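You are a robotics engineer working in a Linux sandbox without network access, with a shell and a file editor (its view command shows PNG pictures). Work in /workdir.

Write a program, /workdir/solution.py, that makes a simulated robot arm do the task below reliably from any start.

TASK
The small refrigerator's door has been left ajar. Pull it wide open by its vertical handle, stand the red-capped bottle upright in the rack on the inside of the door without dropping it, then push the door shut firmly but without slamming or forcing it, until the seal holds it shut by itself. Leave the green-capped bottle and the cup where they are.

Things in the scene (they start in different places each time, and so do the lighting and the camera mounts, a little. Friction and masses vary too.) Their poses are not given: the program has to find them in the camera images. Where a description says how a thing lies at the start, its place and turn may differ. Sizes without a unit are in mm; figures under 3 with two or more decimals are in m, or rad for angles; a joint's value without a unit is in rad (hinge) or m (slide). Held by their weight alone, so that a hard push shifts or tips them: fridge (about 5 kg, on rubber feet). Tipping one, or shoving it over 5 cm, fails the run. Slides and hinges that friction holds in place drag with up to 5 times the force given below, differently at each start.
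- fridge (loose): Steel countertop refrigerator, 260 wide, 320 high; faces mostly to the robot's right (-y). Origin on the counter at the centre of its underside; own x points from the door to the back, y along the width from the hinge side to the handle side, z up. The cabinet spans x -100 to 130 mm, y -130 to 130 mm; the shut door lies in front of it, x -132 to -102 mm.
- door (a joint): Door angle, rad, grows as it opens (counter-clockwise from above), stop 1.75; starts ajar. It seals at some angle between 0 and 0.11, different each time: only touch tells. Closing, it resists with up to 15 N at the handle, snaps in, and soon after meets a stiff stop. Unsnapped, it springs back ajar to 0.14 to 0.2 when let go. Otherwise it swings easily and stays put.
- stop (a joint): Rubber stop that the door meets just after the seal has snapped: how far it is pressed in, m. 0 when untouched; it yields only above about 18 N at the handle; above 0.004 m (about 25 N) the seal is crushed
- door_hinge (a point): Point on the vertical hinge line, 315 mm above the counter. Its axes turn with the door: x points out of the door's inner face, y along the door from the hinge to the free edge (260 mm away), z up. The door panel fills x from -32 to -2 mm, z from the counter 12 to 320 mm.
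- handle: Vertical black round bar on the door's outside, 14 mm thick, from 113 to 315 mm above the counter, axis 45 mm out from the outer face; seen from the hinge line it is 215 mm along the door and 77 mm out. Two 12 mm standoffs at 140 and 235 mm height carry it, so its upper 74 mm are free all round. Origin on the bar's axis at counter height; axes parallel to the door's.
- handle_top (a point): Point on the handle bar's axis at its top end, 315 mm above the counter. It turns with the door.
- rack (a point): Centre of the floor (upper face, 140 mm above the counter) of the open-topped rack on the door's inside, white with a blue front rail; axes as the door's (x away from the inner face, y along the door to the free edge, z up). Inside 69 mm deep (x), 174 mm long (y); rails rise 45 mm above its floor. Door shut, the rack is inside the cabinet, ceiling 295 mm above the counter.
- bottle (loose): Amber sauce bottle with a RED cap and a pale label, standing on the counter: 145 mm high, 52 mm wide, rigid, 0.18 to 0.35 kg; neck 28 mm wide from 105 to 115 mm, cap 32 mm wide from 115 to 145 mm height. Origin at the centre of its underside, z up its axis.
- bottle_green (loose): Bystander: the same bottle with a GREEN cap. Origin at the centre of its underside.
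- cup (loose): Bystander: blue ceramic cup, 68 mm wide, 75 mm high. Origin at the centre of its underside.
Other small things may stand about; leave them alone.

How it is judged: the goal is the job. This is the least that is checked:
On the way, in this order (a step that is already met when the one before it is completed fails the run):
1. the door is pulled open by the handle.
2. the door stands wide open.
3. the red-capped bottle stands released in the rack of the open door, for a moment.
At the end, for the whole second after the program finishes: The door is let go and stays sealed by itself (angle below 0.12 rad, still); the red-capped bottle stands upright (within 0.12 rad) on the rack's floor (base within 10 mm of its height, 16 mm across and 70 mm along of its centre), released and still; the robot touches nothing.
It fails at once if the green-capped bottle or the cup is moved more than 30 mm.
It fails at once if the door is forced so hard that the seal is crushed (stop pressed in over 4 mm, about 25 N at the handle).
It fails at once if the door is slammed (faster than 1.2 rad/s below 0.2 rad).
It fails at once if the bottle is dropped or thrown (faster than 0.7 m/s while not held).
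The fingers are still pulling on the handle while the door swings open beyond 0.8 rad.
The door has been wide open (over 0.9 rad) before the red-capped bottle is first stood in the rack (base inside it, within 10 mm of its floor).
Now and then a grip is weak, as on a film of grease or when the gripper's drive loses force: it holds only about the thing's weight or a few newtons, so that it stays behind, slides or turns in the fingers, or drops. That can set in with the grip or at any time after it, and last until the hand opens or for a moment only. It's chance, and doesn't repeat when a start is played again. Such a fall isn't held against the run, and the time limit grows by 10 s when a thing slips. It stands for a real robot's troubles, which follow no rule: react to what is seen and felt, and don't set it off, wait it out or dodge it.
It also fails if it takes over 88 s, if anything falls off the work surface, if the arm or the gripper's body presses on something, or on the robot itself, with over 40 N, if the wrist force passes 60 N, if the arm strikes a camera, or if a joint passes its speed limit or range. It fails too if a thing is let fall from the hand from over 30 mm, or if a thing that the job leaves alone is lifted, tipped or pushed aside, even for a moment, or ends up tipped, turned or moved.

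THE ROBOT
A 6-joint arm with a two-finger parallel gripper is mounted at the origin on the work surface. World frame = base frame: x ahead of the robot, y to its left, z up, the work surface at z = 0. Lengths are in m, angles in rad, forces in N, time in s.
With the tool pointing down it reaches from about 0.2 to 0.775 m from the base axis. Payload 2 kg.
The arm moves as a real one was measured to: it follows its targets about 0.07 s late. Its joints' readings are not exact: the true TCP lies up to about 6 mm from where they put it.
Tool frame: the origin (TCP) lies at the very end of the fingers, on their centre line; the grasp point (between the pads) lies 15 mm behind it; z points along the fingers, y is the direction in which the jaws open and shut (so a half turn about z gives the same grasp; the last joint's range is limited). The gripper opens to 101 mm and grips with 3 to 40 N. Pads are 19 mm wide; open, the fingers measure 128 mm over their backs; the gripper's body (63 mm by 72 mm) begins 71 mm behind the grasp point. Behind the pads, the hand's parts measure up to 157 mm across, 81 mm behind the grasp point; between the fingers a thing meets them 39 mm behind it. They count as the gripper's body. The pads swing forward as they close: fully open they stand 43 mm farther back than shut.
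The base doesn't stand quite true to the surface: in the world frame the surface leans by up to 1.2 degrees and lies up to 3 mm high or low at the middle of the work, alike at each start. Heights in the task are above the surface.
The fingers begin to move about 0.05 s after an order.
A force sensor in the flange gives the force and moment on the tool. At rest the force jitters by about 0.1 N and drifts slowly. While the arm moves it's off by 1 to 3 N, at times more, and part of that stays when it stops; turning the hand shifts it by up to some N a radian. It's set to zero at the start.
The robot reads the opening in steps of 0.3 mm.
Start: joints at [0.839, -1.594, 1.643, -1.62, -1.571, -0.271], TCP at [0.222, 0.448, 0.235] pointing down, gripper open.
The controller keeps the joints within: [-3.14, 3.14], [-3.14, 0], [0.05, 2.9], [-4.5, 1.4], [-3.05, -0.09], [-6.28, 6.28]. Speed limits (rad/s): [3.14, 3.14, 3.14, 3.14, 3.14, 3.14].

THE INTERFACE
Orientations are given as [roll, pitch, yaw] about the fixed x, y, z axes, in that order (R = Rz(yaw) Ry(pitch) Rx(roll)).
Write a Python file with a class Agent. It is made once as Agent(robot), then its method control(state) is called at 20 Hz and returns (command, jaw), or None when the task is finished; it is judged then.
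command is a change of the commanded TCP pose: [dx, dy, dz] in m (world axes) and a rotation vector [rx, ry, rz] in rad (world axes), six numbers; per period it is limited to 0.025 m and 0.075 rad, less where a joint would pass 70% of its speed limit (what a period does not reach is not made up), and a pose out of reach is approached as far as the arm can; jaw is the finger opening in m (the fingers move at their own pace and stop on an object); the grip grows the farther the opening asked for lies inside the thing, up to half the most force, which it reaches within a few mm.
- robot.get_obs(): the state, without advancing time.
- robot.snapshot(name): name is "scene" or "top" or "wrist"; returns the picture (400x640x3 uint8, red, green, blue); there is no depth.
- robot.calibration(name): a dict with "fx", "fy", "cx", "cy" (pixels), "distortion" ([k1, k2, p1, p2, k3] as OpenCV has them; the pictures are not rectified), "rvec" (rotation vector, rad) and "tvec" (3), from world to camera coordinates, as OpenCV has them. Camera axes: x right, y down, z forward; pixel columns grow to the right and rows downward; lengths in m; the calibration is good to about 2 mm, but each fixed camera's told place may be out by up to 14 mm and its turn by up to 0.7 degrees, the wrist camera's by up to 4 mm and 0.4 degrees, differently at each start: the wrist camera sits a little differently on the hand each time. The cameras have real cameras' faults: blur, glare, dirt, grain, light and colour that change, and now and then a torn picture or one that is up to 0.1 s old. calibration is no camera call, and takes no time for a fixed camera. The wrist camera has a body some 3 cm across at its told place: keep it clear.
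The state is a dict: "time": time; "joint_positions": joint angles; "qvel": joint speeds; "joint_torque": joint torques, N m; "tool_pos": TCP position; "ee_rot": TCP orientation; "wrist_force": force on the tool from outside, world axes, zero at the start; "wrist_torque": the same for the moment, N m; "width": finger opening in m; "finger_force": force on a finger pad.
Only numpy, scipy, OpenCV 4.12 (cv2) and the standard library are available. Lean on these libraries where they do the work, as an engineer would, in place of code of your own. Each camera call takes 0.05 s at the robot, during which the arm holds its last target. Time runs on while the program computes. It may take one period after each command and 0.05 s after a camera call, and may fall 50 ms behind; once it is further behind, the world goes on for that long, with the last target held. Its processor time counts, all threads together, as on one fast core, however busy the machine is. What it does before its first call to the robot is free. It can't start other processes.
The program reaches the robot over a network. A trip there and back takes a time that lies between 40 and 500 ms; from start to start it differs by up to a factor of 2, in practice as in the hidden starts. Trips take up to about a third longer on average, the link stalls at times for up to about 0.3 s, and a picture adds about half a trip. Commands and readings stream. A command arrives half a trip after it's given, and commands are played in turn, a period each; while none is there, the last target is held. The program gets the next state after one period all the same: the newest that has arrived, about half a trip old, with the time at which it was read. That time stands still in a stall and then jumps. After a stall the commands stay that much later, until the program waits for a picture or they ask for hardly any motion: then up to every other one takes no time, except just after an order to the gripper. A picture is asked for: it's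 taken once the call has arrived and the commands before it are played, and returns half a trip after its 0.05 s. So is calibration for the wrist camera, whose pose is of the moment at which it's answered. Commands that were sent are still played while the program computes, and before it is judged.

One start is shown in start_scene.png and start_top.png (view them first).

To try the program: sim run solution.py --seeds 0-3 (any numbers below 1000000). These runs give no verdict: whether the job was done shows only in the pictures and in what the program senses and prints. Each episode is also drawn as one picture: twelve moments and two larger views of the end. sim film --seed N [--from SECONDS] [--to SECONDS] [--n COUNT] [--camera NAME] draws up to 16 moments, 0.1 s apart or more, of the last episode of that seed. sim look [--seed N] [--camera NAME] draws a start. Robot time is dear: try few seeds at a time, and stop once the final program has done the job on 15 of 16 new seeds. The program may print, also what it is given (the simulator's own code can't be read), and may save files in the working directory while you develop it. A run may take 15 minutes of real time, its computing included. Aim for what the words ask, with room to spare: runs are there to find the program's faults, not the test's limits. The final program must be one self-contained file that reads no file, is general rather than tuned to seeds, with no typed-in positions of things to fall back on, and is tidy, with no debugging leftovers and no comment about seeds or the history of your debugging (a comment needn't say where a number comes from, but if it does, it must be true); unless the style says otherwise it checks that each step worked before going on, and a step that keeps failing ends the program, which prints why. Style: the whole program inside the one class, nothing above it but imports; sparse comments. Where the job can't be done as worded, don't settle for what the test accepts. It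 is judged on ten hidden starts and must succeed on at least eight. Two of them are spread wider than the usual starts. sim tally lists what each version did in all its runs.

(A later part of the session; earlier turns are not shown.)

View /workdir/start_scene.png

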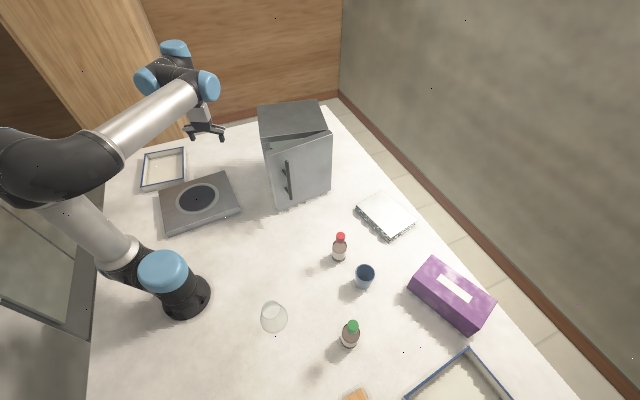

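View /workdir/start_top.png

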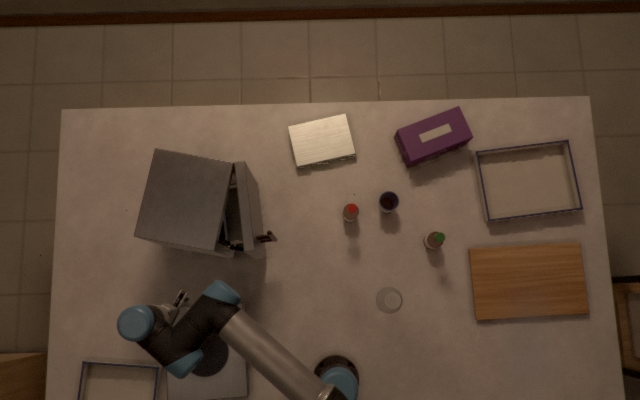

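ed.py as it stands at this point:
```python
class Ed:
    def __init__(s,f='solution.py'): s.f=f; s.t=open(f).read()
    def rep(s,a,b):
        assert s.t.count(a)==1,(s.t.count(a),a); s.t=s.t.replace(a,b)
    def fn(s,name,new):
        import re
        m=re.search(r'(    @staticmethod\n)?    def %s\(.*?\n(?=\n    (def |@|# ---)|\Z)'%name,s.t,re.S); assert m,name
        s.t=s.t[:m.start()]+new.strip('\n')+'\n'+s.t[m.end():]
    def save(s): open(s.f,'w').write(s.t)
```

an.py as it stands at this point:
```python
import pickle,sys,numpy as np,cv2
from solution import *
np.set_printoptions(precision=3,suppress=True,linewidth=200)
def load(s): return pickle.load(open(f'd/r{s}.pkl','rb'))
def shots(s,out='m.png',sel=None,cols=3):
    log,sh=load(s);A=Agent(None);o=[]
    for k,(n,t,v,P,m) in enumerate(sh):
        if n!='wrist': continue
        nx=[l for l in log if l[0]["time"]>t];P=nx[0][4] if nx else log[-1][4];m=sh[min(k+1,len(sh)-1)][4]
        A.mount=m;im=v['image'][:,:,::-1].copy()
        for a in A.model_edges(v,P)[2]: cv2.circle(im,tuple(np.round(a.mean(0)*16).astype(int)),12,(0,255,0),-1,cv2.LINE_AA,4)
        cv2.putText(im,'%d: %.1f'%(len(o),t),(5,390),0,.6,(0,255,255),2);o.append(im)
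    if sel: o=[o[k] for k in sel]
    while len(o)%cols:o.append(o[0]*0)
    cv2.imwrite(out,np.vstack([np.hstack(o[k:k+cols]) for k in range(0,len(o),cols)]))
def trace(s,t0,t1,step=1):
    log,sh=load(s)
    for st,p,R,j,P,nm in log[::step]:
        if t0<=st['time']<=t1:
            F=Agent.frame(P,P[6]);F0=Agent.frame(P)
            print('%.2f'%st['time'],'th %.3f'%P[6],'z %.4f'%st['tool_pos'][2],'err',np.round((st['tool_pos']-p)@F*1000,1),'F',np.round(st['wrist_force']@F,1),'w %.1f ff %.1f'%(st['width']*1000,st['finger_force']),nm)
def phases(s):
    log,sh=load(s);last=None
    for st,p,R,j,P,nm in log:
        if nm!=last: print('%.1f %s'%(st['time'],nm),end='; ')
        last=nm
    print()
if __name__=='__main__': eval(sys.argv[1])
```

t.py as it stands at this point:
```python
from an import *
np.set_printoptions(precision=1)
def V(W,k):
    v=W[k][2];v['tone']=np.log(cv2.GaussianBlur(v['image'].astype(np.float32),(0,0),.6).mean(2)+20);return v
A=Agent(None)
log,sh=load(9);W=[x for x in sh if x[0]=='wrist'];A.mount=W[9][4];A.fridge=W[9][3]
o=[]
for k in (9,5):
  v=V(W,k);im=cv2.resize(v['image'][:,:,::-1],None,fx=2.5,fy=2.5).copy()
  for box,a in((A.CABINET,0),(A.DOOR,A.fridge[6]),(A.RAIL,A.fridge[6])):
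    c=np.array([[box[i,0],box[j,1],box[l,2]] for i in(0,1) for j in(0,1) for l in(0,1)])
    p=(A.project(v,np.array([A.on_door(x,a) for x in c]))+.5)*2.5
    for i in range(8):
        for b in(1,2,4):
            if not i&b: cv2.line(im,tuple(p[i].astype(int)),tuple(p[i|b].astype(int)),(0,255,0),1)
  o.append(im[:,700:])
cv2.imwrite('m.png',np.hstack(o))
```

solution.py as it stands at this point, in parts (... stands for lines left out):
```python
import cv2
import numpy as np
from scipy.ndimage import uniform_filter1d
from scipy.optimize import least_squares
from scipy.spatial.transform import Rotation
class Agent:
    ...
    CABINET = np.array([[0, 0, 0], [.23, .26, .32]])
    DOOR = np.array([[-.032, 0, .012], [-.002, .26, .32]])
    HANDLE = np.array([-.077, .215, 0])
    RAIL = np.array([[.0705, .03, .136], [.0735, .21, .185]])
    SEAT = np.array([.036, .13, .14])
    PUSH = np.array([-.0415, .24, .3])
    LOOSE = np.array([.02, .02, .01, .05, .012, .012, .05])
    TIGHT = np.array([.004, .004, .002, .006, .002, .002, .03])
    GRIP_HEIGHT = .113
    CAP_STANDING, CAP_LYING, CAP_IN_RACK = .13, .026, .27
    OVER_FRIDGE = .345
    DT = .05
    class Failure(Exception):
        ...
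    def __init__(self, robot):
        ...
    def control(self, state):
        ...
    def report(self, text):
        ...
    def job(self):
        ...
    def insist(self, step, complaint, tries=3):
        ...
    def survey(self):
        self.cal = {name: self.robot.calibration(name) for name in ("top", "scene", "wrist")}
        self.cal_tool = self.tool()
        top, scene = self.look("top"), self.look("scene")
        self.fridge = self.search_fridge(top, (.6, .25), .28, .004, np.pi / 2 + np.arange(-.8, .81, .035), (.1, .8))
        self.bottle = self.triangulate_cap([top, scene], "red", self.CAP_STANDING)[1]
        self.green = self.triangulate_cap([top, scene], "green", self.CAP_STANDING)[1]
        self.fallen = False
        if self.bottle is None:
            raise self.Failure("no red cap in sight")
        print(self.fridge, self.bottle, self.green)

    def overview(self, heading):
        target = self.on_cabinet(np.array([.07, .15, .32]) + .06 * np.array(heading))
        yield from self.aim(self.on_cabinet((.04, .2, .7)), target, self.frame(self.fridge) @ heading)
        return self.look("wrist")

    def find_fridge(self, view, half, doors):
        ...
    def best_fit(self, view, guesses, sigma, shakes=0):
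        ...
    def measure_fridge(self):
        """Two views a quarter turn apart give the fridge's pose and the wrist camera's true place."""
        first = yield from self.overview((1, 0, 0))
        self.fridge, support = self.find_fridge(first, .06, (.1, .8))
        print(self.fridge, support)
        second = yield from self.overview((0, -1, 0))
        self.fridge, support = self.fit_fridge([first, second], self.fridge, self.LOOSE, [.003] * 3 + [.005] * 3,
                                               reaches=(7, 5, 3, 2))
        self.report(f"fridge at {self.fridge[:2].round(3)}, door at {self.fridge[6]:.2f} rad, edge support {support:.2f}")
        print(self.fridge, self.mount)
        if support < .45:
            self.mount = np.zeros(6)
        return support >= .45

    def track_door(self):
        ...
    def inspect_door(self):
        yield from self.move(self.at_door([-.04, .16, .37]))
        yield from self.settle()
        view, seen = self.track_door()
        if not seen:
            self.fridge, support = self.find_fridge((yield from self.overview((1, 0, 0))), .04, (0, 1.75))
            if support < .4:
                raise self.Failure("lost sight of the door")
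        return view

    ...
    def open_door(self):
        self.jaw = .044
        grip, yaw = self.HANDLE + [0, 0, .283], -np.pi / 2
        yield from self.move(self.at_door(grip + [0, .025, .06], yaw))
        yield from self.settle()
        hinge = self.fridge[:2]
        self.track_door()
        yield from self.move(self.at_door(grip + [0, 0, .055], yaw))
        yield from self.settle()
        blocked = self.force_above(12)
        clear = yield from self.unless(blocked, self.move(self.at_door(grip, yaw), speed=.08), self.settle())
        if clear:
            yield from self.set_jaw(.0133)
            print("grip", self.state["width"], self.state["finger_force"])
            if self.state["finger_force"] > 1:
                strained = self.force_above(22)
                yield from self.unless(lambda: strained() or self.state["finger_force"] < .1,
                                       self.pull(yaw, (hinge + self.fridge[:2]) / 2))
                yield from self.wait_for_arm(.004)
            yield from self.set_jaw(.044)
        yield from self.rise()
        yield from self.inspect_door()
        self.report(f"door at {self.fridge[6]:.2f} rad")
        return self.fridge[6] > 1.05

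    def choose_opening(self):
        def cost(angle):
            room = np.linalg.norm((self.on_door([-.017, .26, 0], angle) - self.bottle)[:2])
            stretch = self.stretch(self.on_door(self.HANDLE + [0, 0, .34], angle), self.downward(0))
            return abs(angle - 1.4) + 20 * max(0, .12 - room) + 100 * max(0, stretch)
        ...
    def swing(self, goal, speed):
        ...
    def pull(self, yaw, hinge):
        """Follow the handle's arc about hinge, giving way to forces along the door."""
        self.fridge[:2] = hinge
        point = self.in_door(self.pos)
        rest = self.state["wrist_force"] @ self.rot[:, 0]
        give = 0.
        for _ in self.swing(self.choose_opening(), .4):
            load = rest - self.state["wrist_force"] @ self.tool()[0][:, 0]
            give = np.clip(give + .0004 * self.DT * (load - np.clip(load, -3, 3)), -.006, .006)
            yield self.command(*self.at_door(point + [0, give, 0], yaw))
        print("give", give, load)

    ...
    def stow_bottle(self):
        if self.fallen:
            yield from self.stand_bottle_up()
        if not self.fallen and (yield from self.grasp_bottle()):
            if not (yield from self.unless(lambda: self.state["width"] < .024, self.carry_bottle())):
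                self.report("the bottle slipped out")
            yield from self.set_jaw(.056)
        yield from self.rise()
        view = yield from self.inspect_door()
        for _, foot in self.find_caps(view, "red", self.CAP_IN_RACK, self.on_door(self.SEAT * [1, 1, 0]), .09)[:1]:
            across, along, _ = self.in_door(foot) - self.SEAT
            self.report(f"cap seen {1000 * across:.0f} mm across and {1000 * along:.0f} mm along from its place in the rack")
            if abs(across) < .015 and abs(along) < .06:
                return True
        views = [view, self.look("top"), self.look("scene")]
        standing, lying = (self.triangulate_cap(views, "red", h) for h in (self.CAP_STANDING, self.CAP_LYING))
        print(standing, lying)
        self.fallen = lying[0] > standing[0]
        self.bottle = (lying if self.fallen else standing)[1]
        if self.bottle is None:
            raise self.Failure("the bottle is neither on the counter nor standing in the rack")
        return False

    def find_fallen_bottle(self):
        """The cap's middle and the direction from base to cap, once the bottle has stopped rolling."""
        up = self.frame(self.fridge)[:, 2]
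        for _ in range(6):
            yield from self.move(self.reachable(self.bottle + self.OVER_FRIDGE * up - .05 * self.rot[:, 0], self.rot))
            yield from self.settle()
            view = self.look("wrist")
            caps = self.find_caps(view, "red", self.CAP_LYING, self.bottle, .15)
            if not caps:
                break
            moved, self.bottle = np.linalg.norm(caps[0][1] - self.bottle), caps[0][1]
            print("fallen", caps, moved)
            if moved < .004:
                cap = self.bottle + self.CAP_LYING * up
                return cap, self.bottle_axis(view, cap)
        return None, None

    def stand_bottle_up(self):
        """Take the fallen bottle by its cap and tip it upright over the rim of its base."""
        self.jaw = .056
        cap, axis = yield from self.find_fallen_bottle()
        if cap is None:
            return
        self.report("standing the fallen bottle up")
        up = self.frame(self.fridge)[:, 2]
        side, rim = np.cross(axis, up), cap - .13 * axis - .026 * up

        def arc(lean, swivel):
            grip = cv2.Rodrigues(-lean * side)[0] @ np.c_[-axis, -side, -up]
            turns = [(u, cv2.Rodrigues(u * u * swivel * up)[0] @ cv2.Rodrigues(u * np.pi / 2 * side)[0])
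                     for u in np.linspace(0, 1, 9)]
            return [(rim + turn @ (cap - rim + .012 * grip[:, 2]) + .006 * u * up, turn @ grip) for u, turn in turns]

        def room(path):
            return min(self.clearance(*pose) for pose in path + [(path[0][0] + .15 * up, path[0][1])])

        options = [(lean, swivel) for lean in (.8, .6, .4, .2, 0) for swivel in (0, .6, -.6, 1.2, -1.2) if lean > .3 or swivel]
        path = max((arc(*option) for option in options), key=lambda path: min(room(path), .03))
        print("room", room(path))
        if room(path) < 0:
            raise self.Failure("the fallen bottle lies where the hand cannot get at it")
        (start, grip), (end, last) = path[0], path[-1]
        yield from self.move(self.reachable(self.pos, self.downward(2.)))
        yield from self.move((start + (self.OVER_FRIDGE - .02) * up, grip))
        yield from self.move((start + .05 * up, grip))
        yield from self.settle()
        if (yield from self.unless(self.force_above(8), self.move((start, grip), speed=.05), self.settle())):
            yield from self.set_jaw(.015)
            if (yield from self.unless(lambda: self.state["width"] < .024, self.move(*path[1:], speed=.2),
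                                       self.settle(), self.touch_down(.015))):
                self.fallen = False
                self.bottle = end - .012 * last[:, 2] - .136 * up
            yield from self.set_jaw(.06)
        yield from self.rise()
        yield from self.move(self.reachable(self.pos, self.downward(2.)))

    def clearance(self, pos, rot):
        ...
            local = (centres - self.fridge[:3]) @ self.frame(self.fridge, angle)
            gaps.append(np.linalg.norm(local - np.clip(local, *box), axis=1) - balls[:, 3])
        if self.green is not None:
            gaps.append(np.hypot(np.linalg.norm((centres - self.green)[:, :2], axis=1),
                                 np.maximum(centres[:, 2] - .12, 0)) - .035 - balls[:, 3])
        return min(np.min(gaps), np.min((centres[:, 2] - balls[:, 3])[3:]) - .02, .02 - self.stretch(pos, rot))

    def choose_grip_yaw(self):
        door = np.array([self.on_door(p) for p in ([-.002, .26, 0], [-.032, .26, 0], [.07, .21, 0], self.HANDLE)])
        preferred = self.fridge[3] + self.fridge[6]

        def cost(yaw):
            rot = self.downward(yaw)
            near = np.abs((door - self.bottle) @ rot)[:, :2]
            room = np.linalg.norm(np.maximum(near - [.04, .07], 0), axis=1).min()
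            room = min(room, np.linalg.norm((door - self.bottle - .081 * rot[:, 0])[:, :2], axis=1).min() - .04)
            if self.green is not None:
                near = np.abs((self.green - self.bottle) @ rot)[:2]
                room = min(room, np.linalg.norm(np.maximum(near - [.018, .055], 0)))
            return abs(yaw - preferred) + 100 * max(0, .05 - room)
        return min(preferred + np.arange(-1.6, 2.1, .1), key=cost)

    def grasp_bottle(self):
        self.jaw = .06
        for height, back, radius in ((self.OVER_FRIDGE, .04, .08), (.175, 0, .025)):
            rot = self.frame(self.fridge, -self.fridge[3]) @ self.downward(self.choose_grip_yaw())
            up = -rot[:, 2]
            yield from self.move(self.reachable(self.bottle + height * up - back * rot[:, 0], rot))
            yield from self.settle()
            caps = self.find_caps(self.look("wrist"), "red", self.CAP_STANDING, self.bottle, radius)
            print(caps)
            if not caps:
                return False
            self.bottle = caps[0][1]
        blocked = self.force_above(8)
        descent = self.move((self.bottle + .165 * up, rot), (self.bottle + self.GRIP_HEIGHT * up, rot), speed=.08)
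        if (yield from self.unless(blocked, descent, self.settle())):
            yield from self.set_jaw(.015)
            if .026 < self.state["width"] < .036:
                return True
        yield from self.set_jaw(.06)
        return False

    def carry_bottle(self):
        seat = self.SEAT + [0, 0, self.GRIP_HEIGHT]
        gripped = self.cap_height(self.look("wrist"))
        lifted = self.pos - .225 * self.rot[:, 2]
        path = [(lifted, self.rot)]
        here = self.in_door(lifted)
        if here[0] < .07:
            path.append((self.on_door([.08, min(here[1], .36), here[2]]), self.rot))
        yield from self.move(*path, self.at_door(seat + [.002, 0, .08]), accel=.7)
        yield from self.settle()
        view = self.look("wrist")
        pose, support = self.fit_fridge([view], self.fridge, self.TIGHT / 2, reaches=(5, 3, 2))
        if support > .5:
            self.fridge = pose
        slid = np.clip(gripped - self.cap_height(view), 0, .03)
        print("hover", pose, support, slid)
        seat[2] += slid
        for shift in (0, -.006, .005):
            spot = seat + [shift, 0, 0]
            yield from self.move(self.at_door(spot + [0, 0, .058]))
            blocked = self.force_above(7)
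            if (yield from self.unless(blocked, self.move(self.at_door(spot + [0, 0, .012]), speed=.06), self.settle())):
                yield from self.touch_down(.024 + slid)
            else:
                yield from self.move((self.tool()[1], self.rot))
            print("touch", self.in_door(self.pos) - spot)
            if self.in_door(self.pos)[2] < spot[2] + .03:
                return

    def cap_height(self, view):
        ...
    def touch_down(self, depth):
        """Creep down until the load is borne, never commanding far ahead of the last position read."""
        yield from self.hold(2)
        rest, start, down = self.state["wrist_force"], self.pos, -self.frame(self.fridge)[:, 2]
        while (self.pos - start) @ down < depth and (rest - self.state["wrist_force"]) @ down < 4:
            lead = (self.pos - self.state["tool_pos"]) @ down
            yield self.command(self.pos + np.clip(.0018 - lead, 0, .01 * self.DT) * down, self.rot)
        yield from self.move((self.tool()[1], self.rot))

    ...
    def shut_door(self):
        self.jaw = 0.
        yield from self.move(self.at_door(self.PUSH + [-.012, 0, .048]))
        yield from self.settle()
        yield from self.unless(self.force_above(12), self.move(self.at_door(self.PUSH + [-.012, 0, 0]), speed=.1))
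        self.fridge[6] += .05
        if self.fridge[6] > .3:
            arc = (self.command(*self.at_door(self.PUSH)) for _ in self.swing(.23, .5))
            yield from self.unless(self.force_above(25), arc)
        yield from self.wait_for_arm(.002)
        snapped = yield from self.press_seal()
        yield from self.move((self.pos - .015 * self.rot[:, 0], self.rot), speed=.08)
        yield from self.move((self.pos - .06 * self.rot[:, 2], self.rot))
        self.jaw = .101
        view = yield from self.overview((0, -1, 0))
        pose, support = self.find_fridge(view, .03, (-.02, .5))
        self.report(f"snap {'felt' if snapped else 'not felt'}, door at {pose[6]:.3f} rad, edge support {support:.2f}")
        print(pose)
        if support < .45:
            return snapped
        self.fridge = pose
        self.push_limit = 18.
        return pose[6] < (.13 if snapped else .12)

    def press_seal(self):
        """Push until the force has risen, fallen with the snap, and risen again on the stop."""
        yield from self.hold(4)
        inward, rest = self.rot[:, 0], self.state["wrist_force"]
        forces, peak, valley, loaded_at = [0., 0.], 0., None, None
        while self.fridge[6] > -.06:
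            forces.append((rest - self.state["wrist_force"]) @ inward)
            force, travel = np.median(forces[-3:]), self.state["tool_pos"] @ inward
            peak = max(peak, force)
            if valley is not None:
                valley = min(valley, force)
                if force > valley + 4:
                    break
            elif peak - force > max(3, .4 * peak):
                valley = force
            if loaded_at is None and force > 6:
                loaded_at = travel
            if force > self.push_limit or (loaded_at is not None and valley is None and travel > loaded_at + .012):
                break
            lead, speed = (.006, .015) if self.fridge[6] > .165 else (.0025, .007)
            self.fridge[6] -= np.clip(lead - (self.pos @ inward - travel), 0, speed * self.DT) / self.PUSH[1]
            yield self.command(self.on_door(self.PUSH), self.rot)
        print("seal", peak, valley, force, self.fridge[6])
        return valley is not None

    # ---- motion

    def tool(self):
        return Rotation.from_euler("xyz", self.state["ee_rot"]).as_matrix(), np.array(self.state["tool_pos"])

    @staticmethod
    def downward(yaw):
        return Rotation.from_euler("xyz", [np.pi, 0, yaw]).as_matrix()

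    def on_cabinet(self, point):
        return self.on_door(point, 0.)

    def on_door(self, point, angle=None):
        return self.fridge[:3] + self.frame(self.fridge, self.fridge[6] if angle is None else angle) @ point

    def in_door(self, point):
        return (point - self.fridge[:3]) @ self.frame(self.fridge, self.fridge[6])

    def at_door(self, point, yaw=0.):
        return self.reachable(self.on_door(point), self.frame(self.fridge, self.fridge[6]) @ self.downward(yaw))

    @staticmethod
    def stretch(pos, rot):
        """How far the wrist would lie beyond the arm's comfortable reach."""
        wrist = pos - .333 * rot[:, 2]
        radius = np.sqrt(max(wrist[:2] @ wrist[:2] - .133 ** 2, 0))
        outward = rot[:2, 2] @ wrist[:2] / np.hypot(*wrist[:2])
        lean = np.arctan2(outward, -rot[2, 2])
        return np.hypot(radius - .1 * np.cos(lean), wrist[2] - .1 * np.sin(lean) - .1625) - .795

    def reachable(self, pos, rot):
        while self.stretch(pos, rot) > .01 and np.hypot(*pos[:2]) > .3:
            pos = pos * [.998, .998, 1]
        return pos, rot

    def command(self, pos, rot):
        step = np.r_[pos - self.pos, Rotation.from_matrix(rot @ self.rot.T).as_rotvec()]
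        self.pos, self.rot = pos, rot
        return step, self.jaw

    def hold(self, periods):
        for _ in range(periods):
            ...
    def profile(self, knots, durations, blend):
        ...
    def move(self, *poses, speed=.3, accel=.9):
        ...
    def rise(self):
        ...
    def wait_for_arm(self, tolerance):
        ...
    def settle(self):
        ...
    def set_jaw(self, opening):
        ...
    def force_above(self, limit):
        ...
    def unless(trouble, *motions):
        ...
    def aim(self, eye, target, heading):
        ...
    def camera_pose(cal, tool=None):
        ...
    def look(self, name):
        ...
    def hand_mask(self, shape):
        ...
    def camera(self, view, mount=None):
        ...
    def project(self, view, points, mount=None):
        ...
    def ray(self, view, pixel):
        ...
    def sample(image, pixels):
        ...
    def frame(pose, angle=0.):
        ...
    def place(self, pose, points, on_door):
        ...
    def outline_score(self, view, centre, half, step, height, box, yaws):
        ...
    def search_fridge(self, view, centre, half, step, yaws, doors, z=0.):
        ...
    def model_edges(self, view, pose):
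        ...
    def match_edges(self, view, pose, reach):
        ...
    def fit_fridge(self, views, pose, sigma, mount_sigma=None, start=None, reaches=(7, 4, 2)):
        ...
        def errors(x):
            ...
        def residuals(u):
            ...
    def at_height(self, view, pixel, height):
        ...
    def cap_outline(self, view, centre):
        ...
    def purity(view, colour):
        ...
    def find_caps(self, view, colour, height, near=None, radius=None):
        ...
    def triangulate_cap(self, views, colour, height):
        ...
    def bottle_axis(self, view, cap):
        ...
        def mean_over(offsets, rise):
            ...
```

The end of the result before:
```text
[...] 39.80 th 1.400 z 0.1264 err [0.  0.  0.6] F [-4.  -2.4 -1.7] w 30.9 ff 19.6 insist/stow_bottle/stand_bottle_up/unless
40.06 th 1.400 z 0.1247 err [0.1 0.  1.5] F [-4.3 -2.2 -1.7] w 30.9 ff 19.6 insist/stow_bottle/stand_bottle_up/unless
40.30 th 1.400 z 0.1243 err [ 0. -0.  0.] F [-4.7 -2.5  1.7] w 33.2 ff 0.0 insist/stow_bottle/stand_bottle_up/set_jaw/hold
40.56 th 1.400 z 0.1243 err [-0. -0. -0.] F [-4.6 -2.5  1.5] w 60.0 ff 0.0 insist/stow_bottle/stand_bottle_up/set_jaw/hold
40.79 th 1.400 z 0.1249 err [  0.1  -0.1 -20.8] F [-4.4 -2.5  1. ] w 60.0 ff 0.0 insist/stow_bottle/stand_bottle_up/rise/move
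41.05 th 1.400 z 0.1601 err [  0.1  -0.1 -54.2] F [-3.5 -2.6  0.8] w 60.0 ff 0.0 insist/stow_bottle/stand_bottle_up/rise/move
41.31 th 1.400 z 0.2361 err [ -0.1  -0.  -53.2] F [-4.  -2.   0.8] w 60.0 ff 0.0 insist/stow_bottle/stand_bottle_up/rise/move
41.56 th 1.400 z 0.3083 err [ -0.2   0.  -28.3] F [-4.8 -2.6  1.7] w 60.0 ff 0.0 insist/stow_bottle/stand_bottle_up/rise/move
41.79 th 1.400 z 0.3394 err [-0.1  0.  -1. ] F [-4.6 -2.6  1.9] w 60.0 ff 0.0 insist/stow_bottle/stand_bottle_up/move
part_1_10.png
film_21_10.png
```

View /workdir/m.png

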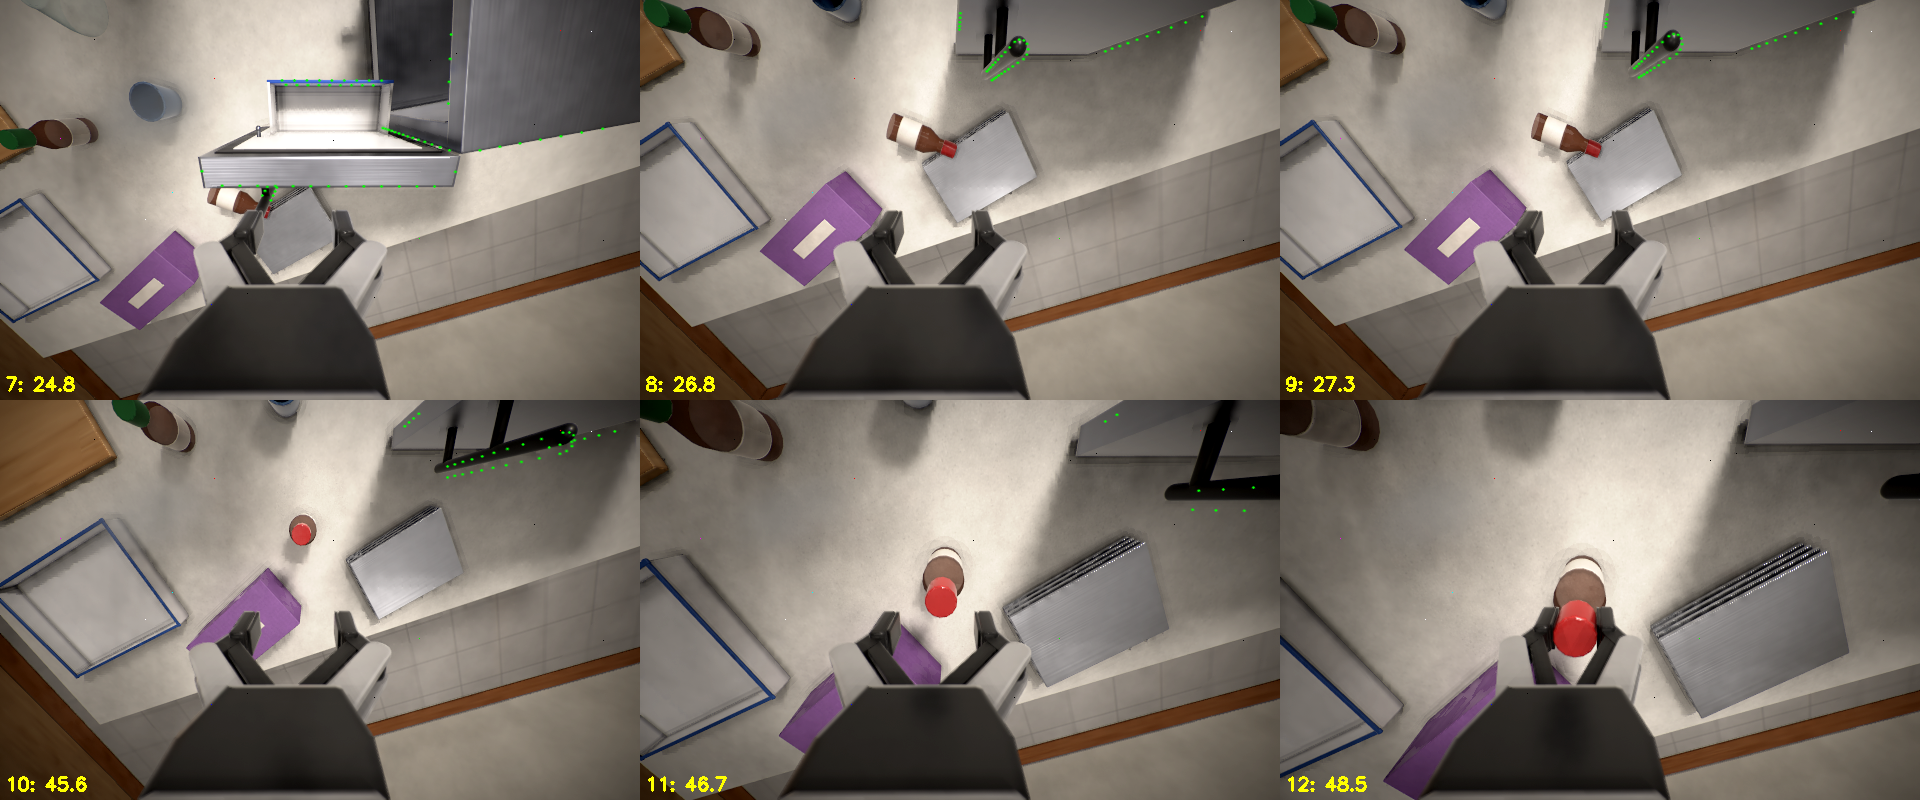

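```bash
cd /workdir; python3 - <<'E'
from ed import *
import re
e=Ed()
e.fn('stretch','''
    @staticmethod
    def extension(pos, rot):
        """Distance from the shoulder to the wrist as a share of the straight arm's length."""
        wrist = pos - .333 * rot[:, 2]
        radius = np.sqrt(max(wrist[:2] @ wrist[:2] - .133 ** 2, 0))
        lean = np.arctan2(rot[:2, 2] @ wrist[:2] / np.hypot(*wrist[:2]), -rot[2, 2])
        return np.hypot(radius - .1 * np.cos(lean), wrist[2] - .1 * np.sin(lean) - .1625) / .817
''')
e.fn('reachable','''
    def reachable(self, pos, rot):
        for _ in range(6):
            excess = max(0, self.extension(pos, rot) - self.REACH)
            pos = pos - excess * np.r_[pos[:2], 0] / np.hypot(*pos[:2])
        return pos
''')
e.fn('command','''
    def go(self, pos, rot):
        """Command a nearby pose, kept within reach and spread over more periods if the elbow would be too fast."""
        pos = self.reachable(pos, rot)
        elbow = 2 * np.arccos(np.minimum([self.extension(pos, rot), self.extension(self.pos, self.rot)], 1))
        count = 1 + int(np.ptp(elbow) / .085)
        step = np.r_[pos - self.pos, Rotation.from_matrix(rot @ self.rot.T).as_rotvec()] / count
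        for _ in range(count):
            self.pos, self.rot = self.pos + step[:3], cv2.Rodrigues(step[3:])[0] @ self.rot
            yield step, self.jaw
''')
e.t=e.t.replace("yield self.command(","yield from self.go(")
e.rep("    DT = .05\n","    REACH = .985\n    DT = .05\n")
e.rep("return self.reachable(self.on_door(point), self.frame(self.fridge, self.fridge[6]) @ self.downward(yaw))","return self.on_door(point), self.frame(self.fridge, self.fridge[6]) @ self.downward(yaw)")
e.t=e.t.replace("self.move(self.reachable(","self.move((")
e.rep("""            stretch = self.stretch(self.on_door(self.HANDLE + [0, 0, .34], angle), self.downward(0))
            return abs(angle - 1.4) + 20 * max(0, .12 - room) + 100 * max(0, stretch)""","""            extension = self.extension(self.on_door(self.HANDLE + [0, 0, self.OVER_FRIDGE], angle), self.downward(0))
            return abs(angle - 1.4) + 20 * max(0, .12 - room) + 100 * max(0, extension - self.REACH)""")
e.rep("""            arc = (self.command(*self.at_door(self.PUSH)) for _ in self.swing(.23, .5))
""","""            arc = (order for _ in self.swing(.23, .5) for order in self.go(*self.at_door(self.PUSH)))
""")
e.fn('clearance','''
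    def clearances(self, pos, rot):
        """Rough gaps from the hand, its camera and the wrist to the fridge, the green bottle and the counter."""
        balls = np.array([[0, .03, -.015, .016], [0, -.03, -.015, .016], [0, .042, -.06, .022], [0, -.042, -.06, .022],
                          [0, 0, -.11, .045], [0, 0, -.18, .045], [0, 0, -.25, .06], [0, 0, -.33, .1],
                          [.081, .013, -.174, .025]])
        centres, radii = pos + balls[:, :3] @ rot.T, balls[:, 3]
        rack = np.array([[0, .03, .13], [.075, .235, .2]])
        handle = self.HANDLE + [[-.007, -.007, .11], [.045, .007, .315]]
        gaps = [(centres[:, 2] - radii)[4:] - .02]
        for box, on_door in ((self.CABINET, 0), (self.DOOR, 1), (rack, 1), (handle, 1)):
            local = (centres - self.fridge[:3]) @ self.frame(self.fridge, self.fridge[6] * on_door)
            gaps.append(np.linalg.norm(local - np.clip(local, *box), axis=1) - radii)
        if self.green is not None:
            apart = np.linalg.norm((centres - self.green)[:, :2], axis=1)
            gaps.append(np.hypot(apart, np.maximum(centres[:, 2] - .12, 0)) - .033 - radii)
        return np.concatenate(gaps)
''')
e.rep("""            return min(self.clearance(*pose) for pose in path + [(path[0][0] + .15 * up, path[0][1])])""",
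"""            if max(self.extension(*pose) for pose in path) > self.REACH:
                return -1
            lifts = [(pos + height * up, rot) for pos, rot in (path[0], path[-1]) for height in (.07, .14)]
            return min(self.clearances(*pose).min() for pose in path + lifts)""")
e.rep("""        yield from self.move((start + .05 * up, grip))
""","""        yield from self.settle()
        yield from self.move((start + .2 * up, grip), (start + .05 * up, grip))
""")
e.rep("(start + (self.OVER_FRIDGE - .02) * up, grip)","(start + self.OVER_FRIDGE * up, grip)")
e.rep(".012 * grip[:, 2]) + .006",".01 * grip[:, 2]) + .006"); e.rep("end - .012 * last","end - .01 * last")
e.fn('choose_grip_yaw','''
    def choose_grip(self):
        """The upright hand's orientation at the cap: near the one needed at the rack, but clear of the neighbours."""
        options = []
        for turn in np.arange(-1.6, 2.1, .1):
            rot = self.at_door(self.SEAT, turn)[1]
            gaps = self.clearances(self.bottle - self.GRIP_HEIGHT * rot[:, 2], rot)
            options.append((abs(turn) + 100 * np.maximum(.04 - gaps, 0).sum(), gaps.min(), rot))
        _, room, rot = min(options, key=lambda option: option[0])
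        print("grip room", room)
        if room < -.012:
            raise self.Failure("the bottle stands where the hand cannot get at it")
        return rot
''')
e.rep("""        for height, back, radius in ((self.OVER_FRIDGE, .04, .08), (.175, 0, .025)):
            rot = self.frame(self.fridge, -self.fridge[3]) @ self.downward(self.choose_grip_yaw())
            up = -rot[:, 2]
            yield from self.move((self.bottle + height * up - back * rot[:, 0], rot))
            yield from self.settle()
            caps = self.find_caps(self.look("wrist"), "red", self.CAP_STANDING, self.bottle, radius)
            print(caps)
            if not caps:
                return False
            self.bottle = caps[0][1]
""","""        up, rot = self.frame(self.fridge)[:, 2], self.choose_grip()
        yield from self.move((self.bottle + self.OVER_FRIDGE * up - .03 * rot[:, 0], rot))
        if not (yield from self.sight_cap(self.CAP_STANDING, .08)):
            return False
        rot = self.choose_grip()
        yield from self.move((self.bottle + self.OVER_FRIDGE * up, rot), (self.bottle + .18 * up, rot))
        if not (yield from self.sight_cap(self.CAP_STANDING, .025)):
            return False
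""")
e.rep("    def grasp_bottle(self):","""    def sight_cap(self, height, radius):
        yield from self.settle()
        for _ in range(2):
            view = self.look("wrist")
            for _, self.bottle in self.find_caps(view, "red", height, self.bottle, radius):
                return view
        return None

    def grasp_bottle(self):""")
e.fn('find_fallen_bottle','''
    def find_fallen_bottle(self):
        """The cap's middle and the direction from base to cap, once the bottle has stopped rolling."""
        up = self.frame(self.fridge)[:, 2]
        for _ in range(8):
            before = self.bottle
            yield from self.move((self.bottle + self.OVER_FRIDGE * up - .05 * self.rot[:, 0], self.rot))
            view = yield from self.sight_cap(self.CAP_LYING, .15)
            if view is None:
                break
            if np.linalg.norm(self.bottle - before) < .004:
                cap = self.bottle + self.CAP_LYING * up
                return cap, self.bottle_axis(view, cap)
        return None, None
''')
e.rep("""        if here[0] < .07:
            path.append((self.on_door([.08, min(here[1], .36), here[2]]), self.rot))
""","""        if here[0] < .08:
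            path += [(self.on_door([here[0], max(here[1], .33), here[2]]), self.rot),
                     (self.on_door([.08, np.clip(here[1], .33, .38), here[2]]), self.rot)]
""")
a=e.t.index("            blocked = self.force_above(7)");b=e.t.index('            print("touch"')
e.t=e.t[:a]+"""            yield from self.settle()
            yield from self.touch_down(.046, lead=.005)
            yield from self.touch_down(self.in_door(self.pos)[2] - spot[2] + slid + .012)
"""+e.t[b:]
e.rep("""< spot[2] + .03:
                return
""","""< spot[2] + .03:
                return
        raise self.Failure("the bottle keeps catching on the rack")
""")
e.fn('touch_down','''
    def touch_down(self, depth, lead=.0018):
        """Creep down until the load is borne, commanding at most lead beyond the last position read."""
        yield from self.hold(2)
        rest, start, down = self.state["wrist_force"], self.pos, -self.frame(self.fridge)[:, 2]
        while (self.pos - start) @ down < depth:
            if (rest - self.state["wrist_force"]) @ down > 4:
                yield from self.move((self.state["tool_pos"], self.rot))
                break
            ahead = (self.pos - self.state["tool_pos"]) @ down
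            yield from self.go(self.pos + np.clip(lead - ahead, .00005, .3 * lead) * down, self.rot)
        yield from self.wait_for_arm(.002)
''')
e.rep("""            if abs(across) < .015 and abs(along) < .06:
                return True
""","""            if abs(across) > .017:
                raise self.Failure("the bottle leans on the rack's rail")
            return True
""")
e.rep("""        self.fallen = lying[0] > standing[0]
        self.bottle = (lying if self.fallen else standing)[1]
        if self.bottle is None:
            raise self.Failure("the bottle is neither on the counter nor standing in the rack")
""","""        if max(standing[0], lying[0]) > 0:
            self.fallen = lying[0] > standing[0]
            self.bottle = (lying if self.fallen else standing)[1]
""")
e.rep("self.fridge[6] > -.06","self.fridge[6] > -.1")
e.rep("""        if support < .45:
            self.mount = np.zeros(6)
        return support >= .45
""","""        if support < .5:
            self.mount = np.zeros(6)
            self.fridge = self.spot_fridge(self.look("scene"))
        return support >= .5
""")
e.rep("""self.search_fridge(top, (.6, .25), .28, .004, np.pi / 2 + np.arange(-.8, .81, .035), (.1, .8))
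""","self.spot_fridge(top)\n")
e.rep("    def overview(self","""    def spot_fridge(self, view):
        return self.search_fridge(view, (.55, .2), .32, .004, np.pi / 2 + np.arange(-.8, .81, .035), (.1, .8))

    def overview(self""")
e.save()
E
cat > t.py <<'E'
from an import *
import subprocess,re
A=Agent(None)
def V(v):
    v['tone']=np.log(cv2.GaussianBlur(v['image'].astype(np.float32),(0,0),.6).mean(2)+20);return v
for s in (0,1,3,4,5,6,7,8,9,10):
    log,sh=load(s);print(s,A.spot_fridge(V(sh[0][2])),A.spot_fridge(V(sh[1][2])))
v=dict(load(5)[1][0][2]);o=[]
for s in range(100,136):
    f=subprocess.run(['sim','look','--seed',str(s),'--camera','top'],capture_output=True,text=True).stdout.split()[-1]
    v['image']=cv2.imread(f)[:,:,::-1].copy();V(v);P=A.spot_fridge(v);A.fridge=P
    im=v['image'][:,:,::-1].copy()
    for a in A.model_edges(v,P)[2]: cv2.circle(im,tuple(np.round(a.mean(0)).astype(int)),1,(0,255,0),-1)
    c=A.find_caps(v,'red',.13)
    if c: cv2.circle(im,tuple(A.project(v,c[0][1]+[0,0,.13]).astype(int)),12,(0,255,255),1)
    print(s,P[[0,1,3,6]],c[0] if c else None, np.linalg.norm(c[0][1]-P[:3]) if c else 0)
    o.append(im[90:310,110:470])
cv2.imwrite('m.png',np.vstack([np.hstack(o[k:k+6]) for k in range(0,36,6)]))
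E
python3 t.py
```

View /workdir/m.png

```text
0 [0.63  0.28  0.    1.331 0.    0.    0.28 ] [0.626 0.292 0.    1.366 0.    0.    0.28 ]
1 [0.61  0.272 0.    1.611 0.    0.    0.315] [0.622 0.252 0.    1.611 0.    0.    0.315]
3 [0.59  0.324 0.    1.506 0.    0.    0.245] [0.586 0.328 0.    1.506 0.    0.    0.245]
4 [0.686 0.228 0.    1.366 0.    0.    0.315] [0.686 0.228 0.    1.366 0.    0.    0.315]
5 [0.662 0.232 0.    1.436 0.    0.    0.21 ] [0.654 0.228 0.    1.436 0.    0.    0.21 ]
6 [0.622 0.232 0.    1.471 0.    0.    0.14 ] [0.63  0.252 0.    1.471 0.    0.    0.245]
7 [0.59  0.28  0.    1.436 0.    0.    0.245] [0.586 0.28  0.    1.401 0.    0.    0.175]
8 [0.638 0.352 0.    1.576 0.    0.    0.28 ] [0.638 0.332 0.    1.541 0.    0.    0.14 ]
9 [0.678 0.32  0.    1.576 0.    0.    0.28 ] [0.654 0.332 0.    1.541 0.    0.    0.35 ]
10 [0.642 0.312 0.    1.401 0.    0.    0.245] [0.654 0.324 0.    1.401 0.    0.    0.175]
100 [0.69  0.192 1.366 0.28 ] (np.float64(0.1867043533258438), array([ 0.588, -0.266,  0.   ])) 0.4690255859097465
101 [0.638 0.276 1.471 0.28 ] (np.float64(0.18082968097405683), array([ 0.524, -0.29 ,  0.   ])) 0.5771306601967493
102 [0.594 0.308 1.436 0.315] (np.float64(0.07933891152459369), array([ 0.528, -0.228,  0.   ])) 0.5402891972600351
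103 [0.594 0.332 1.611 0.21 ] (np.float64(0.2237004979782634), array([ 0.427, -0.169,  0.   ])) 0.527635771467856
104 [0.626 0.34  1.366 0.28 ] (np.float64(0.17761008198007458), array([ 0.598, -0.162,  0.   ])) 0.5029159734453964
105 [0.65  0.276 1.471 0.315] (np.float64(0.1433697359882919), array([ 0.369, -0.413,  0.   ])) 0.7442613829055562
106 [0.63  0.256 1.506 0.245] (np.float64(0.20701278923127708), array([ 0.494, -0.387,  0.   ])) 0.6572556073512005
107 [0.598 0.292 1.576 0.315] (np.float64(0.19275490415035462), array([ 0.518, -0.05 ,  0.   ])) 0.35108478622472644
108 [0.674 0.224 1.401 0.21 ] (np.float64(0.16069209201961102), array([ 0.473, -0.135,  0.   ])) 0.4115957558387058
109 [0.59  0.404 1.436 0.105] (np.float64(0.2109193854030813), array([ 0.505, -0.074,  0.   ])) 0.4852178654963537
110 [0.642 0.2   1.506 0.245] (np.float64(0.12438404347342016), array([ 0.538, -0.231,  0.   ])) 0.4430582709741155
111 [0.602 0.352 1.541 0.21 ] (np.float64(0.21429384823196135), array([ 0.499, -0.216,  0.   ])) 0.5772329015505829
112 [0.634 0.288 1.331 0.245] (np.float64(0.20350866441029694), array([ 0.518, -0.336,  0.   ])) 0.6350377271303546
113 [0.686 0.16  1.506 0.315] (np.float64(0.19975557844988764), array([ 0.444, -0.354,  0.   ])) 0.5682712382100358
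114 [0.654 0.164 1.506 0.28 ] (np.float64(0.23079039868871135), array([ 0.555, -0.326,  0.   ])) 0.4995923517851137
115 [0.662 0.196 1.576 0.315] (np.float64(0.15756929673511844), array([ 0.457, -0.431, -0.   ])) 0.6592704406883987
116 [0.594 0.372 1.611 0.315] (np.float64(0.15677998667534745), array([ 0.379, -0.422, -0.   ])) 0.8222759283457294
117 [0.598 0.184 1.436 0.245] (np.float64(0.14259850370640656), array([ 0.516, -0.172, -0.   ])) 0.3657659965846917
118 [0.642 0.34  1.436 0.28 ] (np.float64(0.19558258111075483), array([ 0.494, -0.405,  0.   ])) 0.7595461290328154
119 [0.278 0.276 1.646 0.14 ] (np.float64(0.20621637078993807), array([ 0.593, -0.126,  0.   ])) 0.5104026143292181
120 [0.594 0.364 1.576 0.28 ] (np.float64(0.1790020530180895), array([ 0.593, -0.157,  0.   ])) 0.5205556568171762
121 [0.538 0.352 1.506 0.21 ] (np.float64(0.2237065604731973), array([ 0.443, -0.279,  0.   ])) 0.6385368934963215
122 [0.646 0.22  1.436 0.28 ] (np.float64(0.18157094595383622), array([ 0.409, -0.263,  0.   ])) 0.5384269918668696
123 [0.67  0.144 1.401 0.21 ] (np.float64(0.2108902360633491), array([ 0.358, -0.232,  0.   ])) 0.48860437331572487
124 [0.646 0.324 1.576 0.21 ] (np.float64(0.09184852663499825), array([ 0.41 , -0.385,  0.   ])) 0.7475345460503791
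125 [0.61  0.252 1.436 0.28 ] (np.float64(0.17904005153517638), array([ 0.429, -0.231,  0.   ])) 0.5163534204706345
126 [0.586 0.396 1.611 0.28 ] (np.float64(0.19412550350952149), array([ 0.567, -0.26 ,  0.   ])) 0.6566505583679196
127 [0.654 0.216 1.576 0.315] (np.float64(0.14959455445108358), array([ 0.502, -0.243,  0.   ])) 0.48366412579889484
128 [0.674 0.26  1.436 0.21 ] (np.float64(0.18575898617783854), array([ 0.455, -0.188,  0.   ])) 0.4990390595587158
129 [0.642 0.184 1.611 0.28 ] (np.float64(0.14071113232421875), array([ 0.525, -0.258, -0.   ])) 0.45707864177994917
130 [0.582 0.36  1.471 0.245] (np.float64(0.2102609247036802), array([ 0.551, -0.329,  0.   ])) 0.6895731826801139
131 [0.598 0.296 1.401 0.21 ] (np.float64(0.1485197955291459), array([ 0.521, -0.17 ,  0.   ])) 0.47195951814248016
132 [0.602 0.3   1.576 0.315] (np.float64(0.1984978295913359), array([ 0.551, -0.326,  0.   ])) 0.6277585339971913
133 [0.61  0.22  1.541 0.28 ] (np.float64(0.19444898510024977), array([ 0.619, -0.277,  0.   ])) 0.4972625181375835
134 [0.662 0.372 1.576 0.28 ] (np.float64(0.14846842943587238), array([ 0.401, -0.143,  0.   ])) 0.5774954638303157
135 [0.618 0.304 1.611 0.28 ] (np.float64(0.21945626171875002), array([ 0.447, -0.244, -0.   ])) 0.5745901775682715
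```

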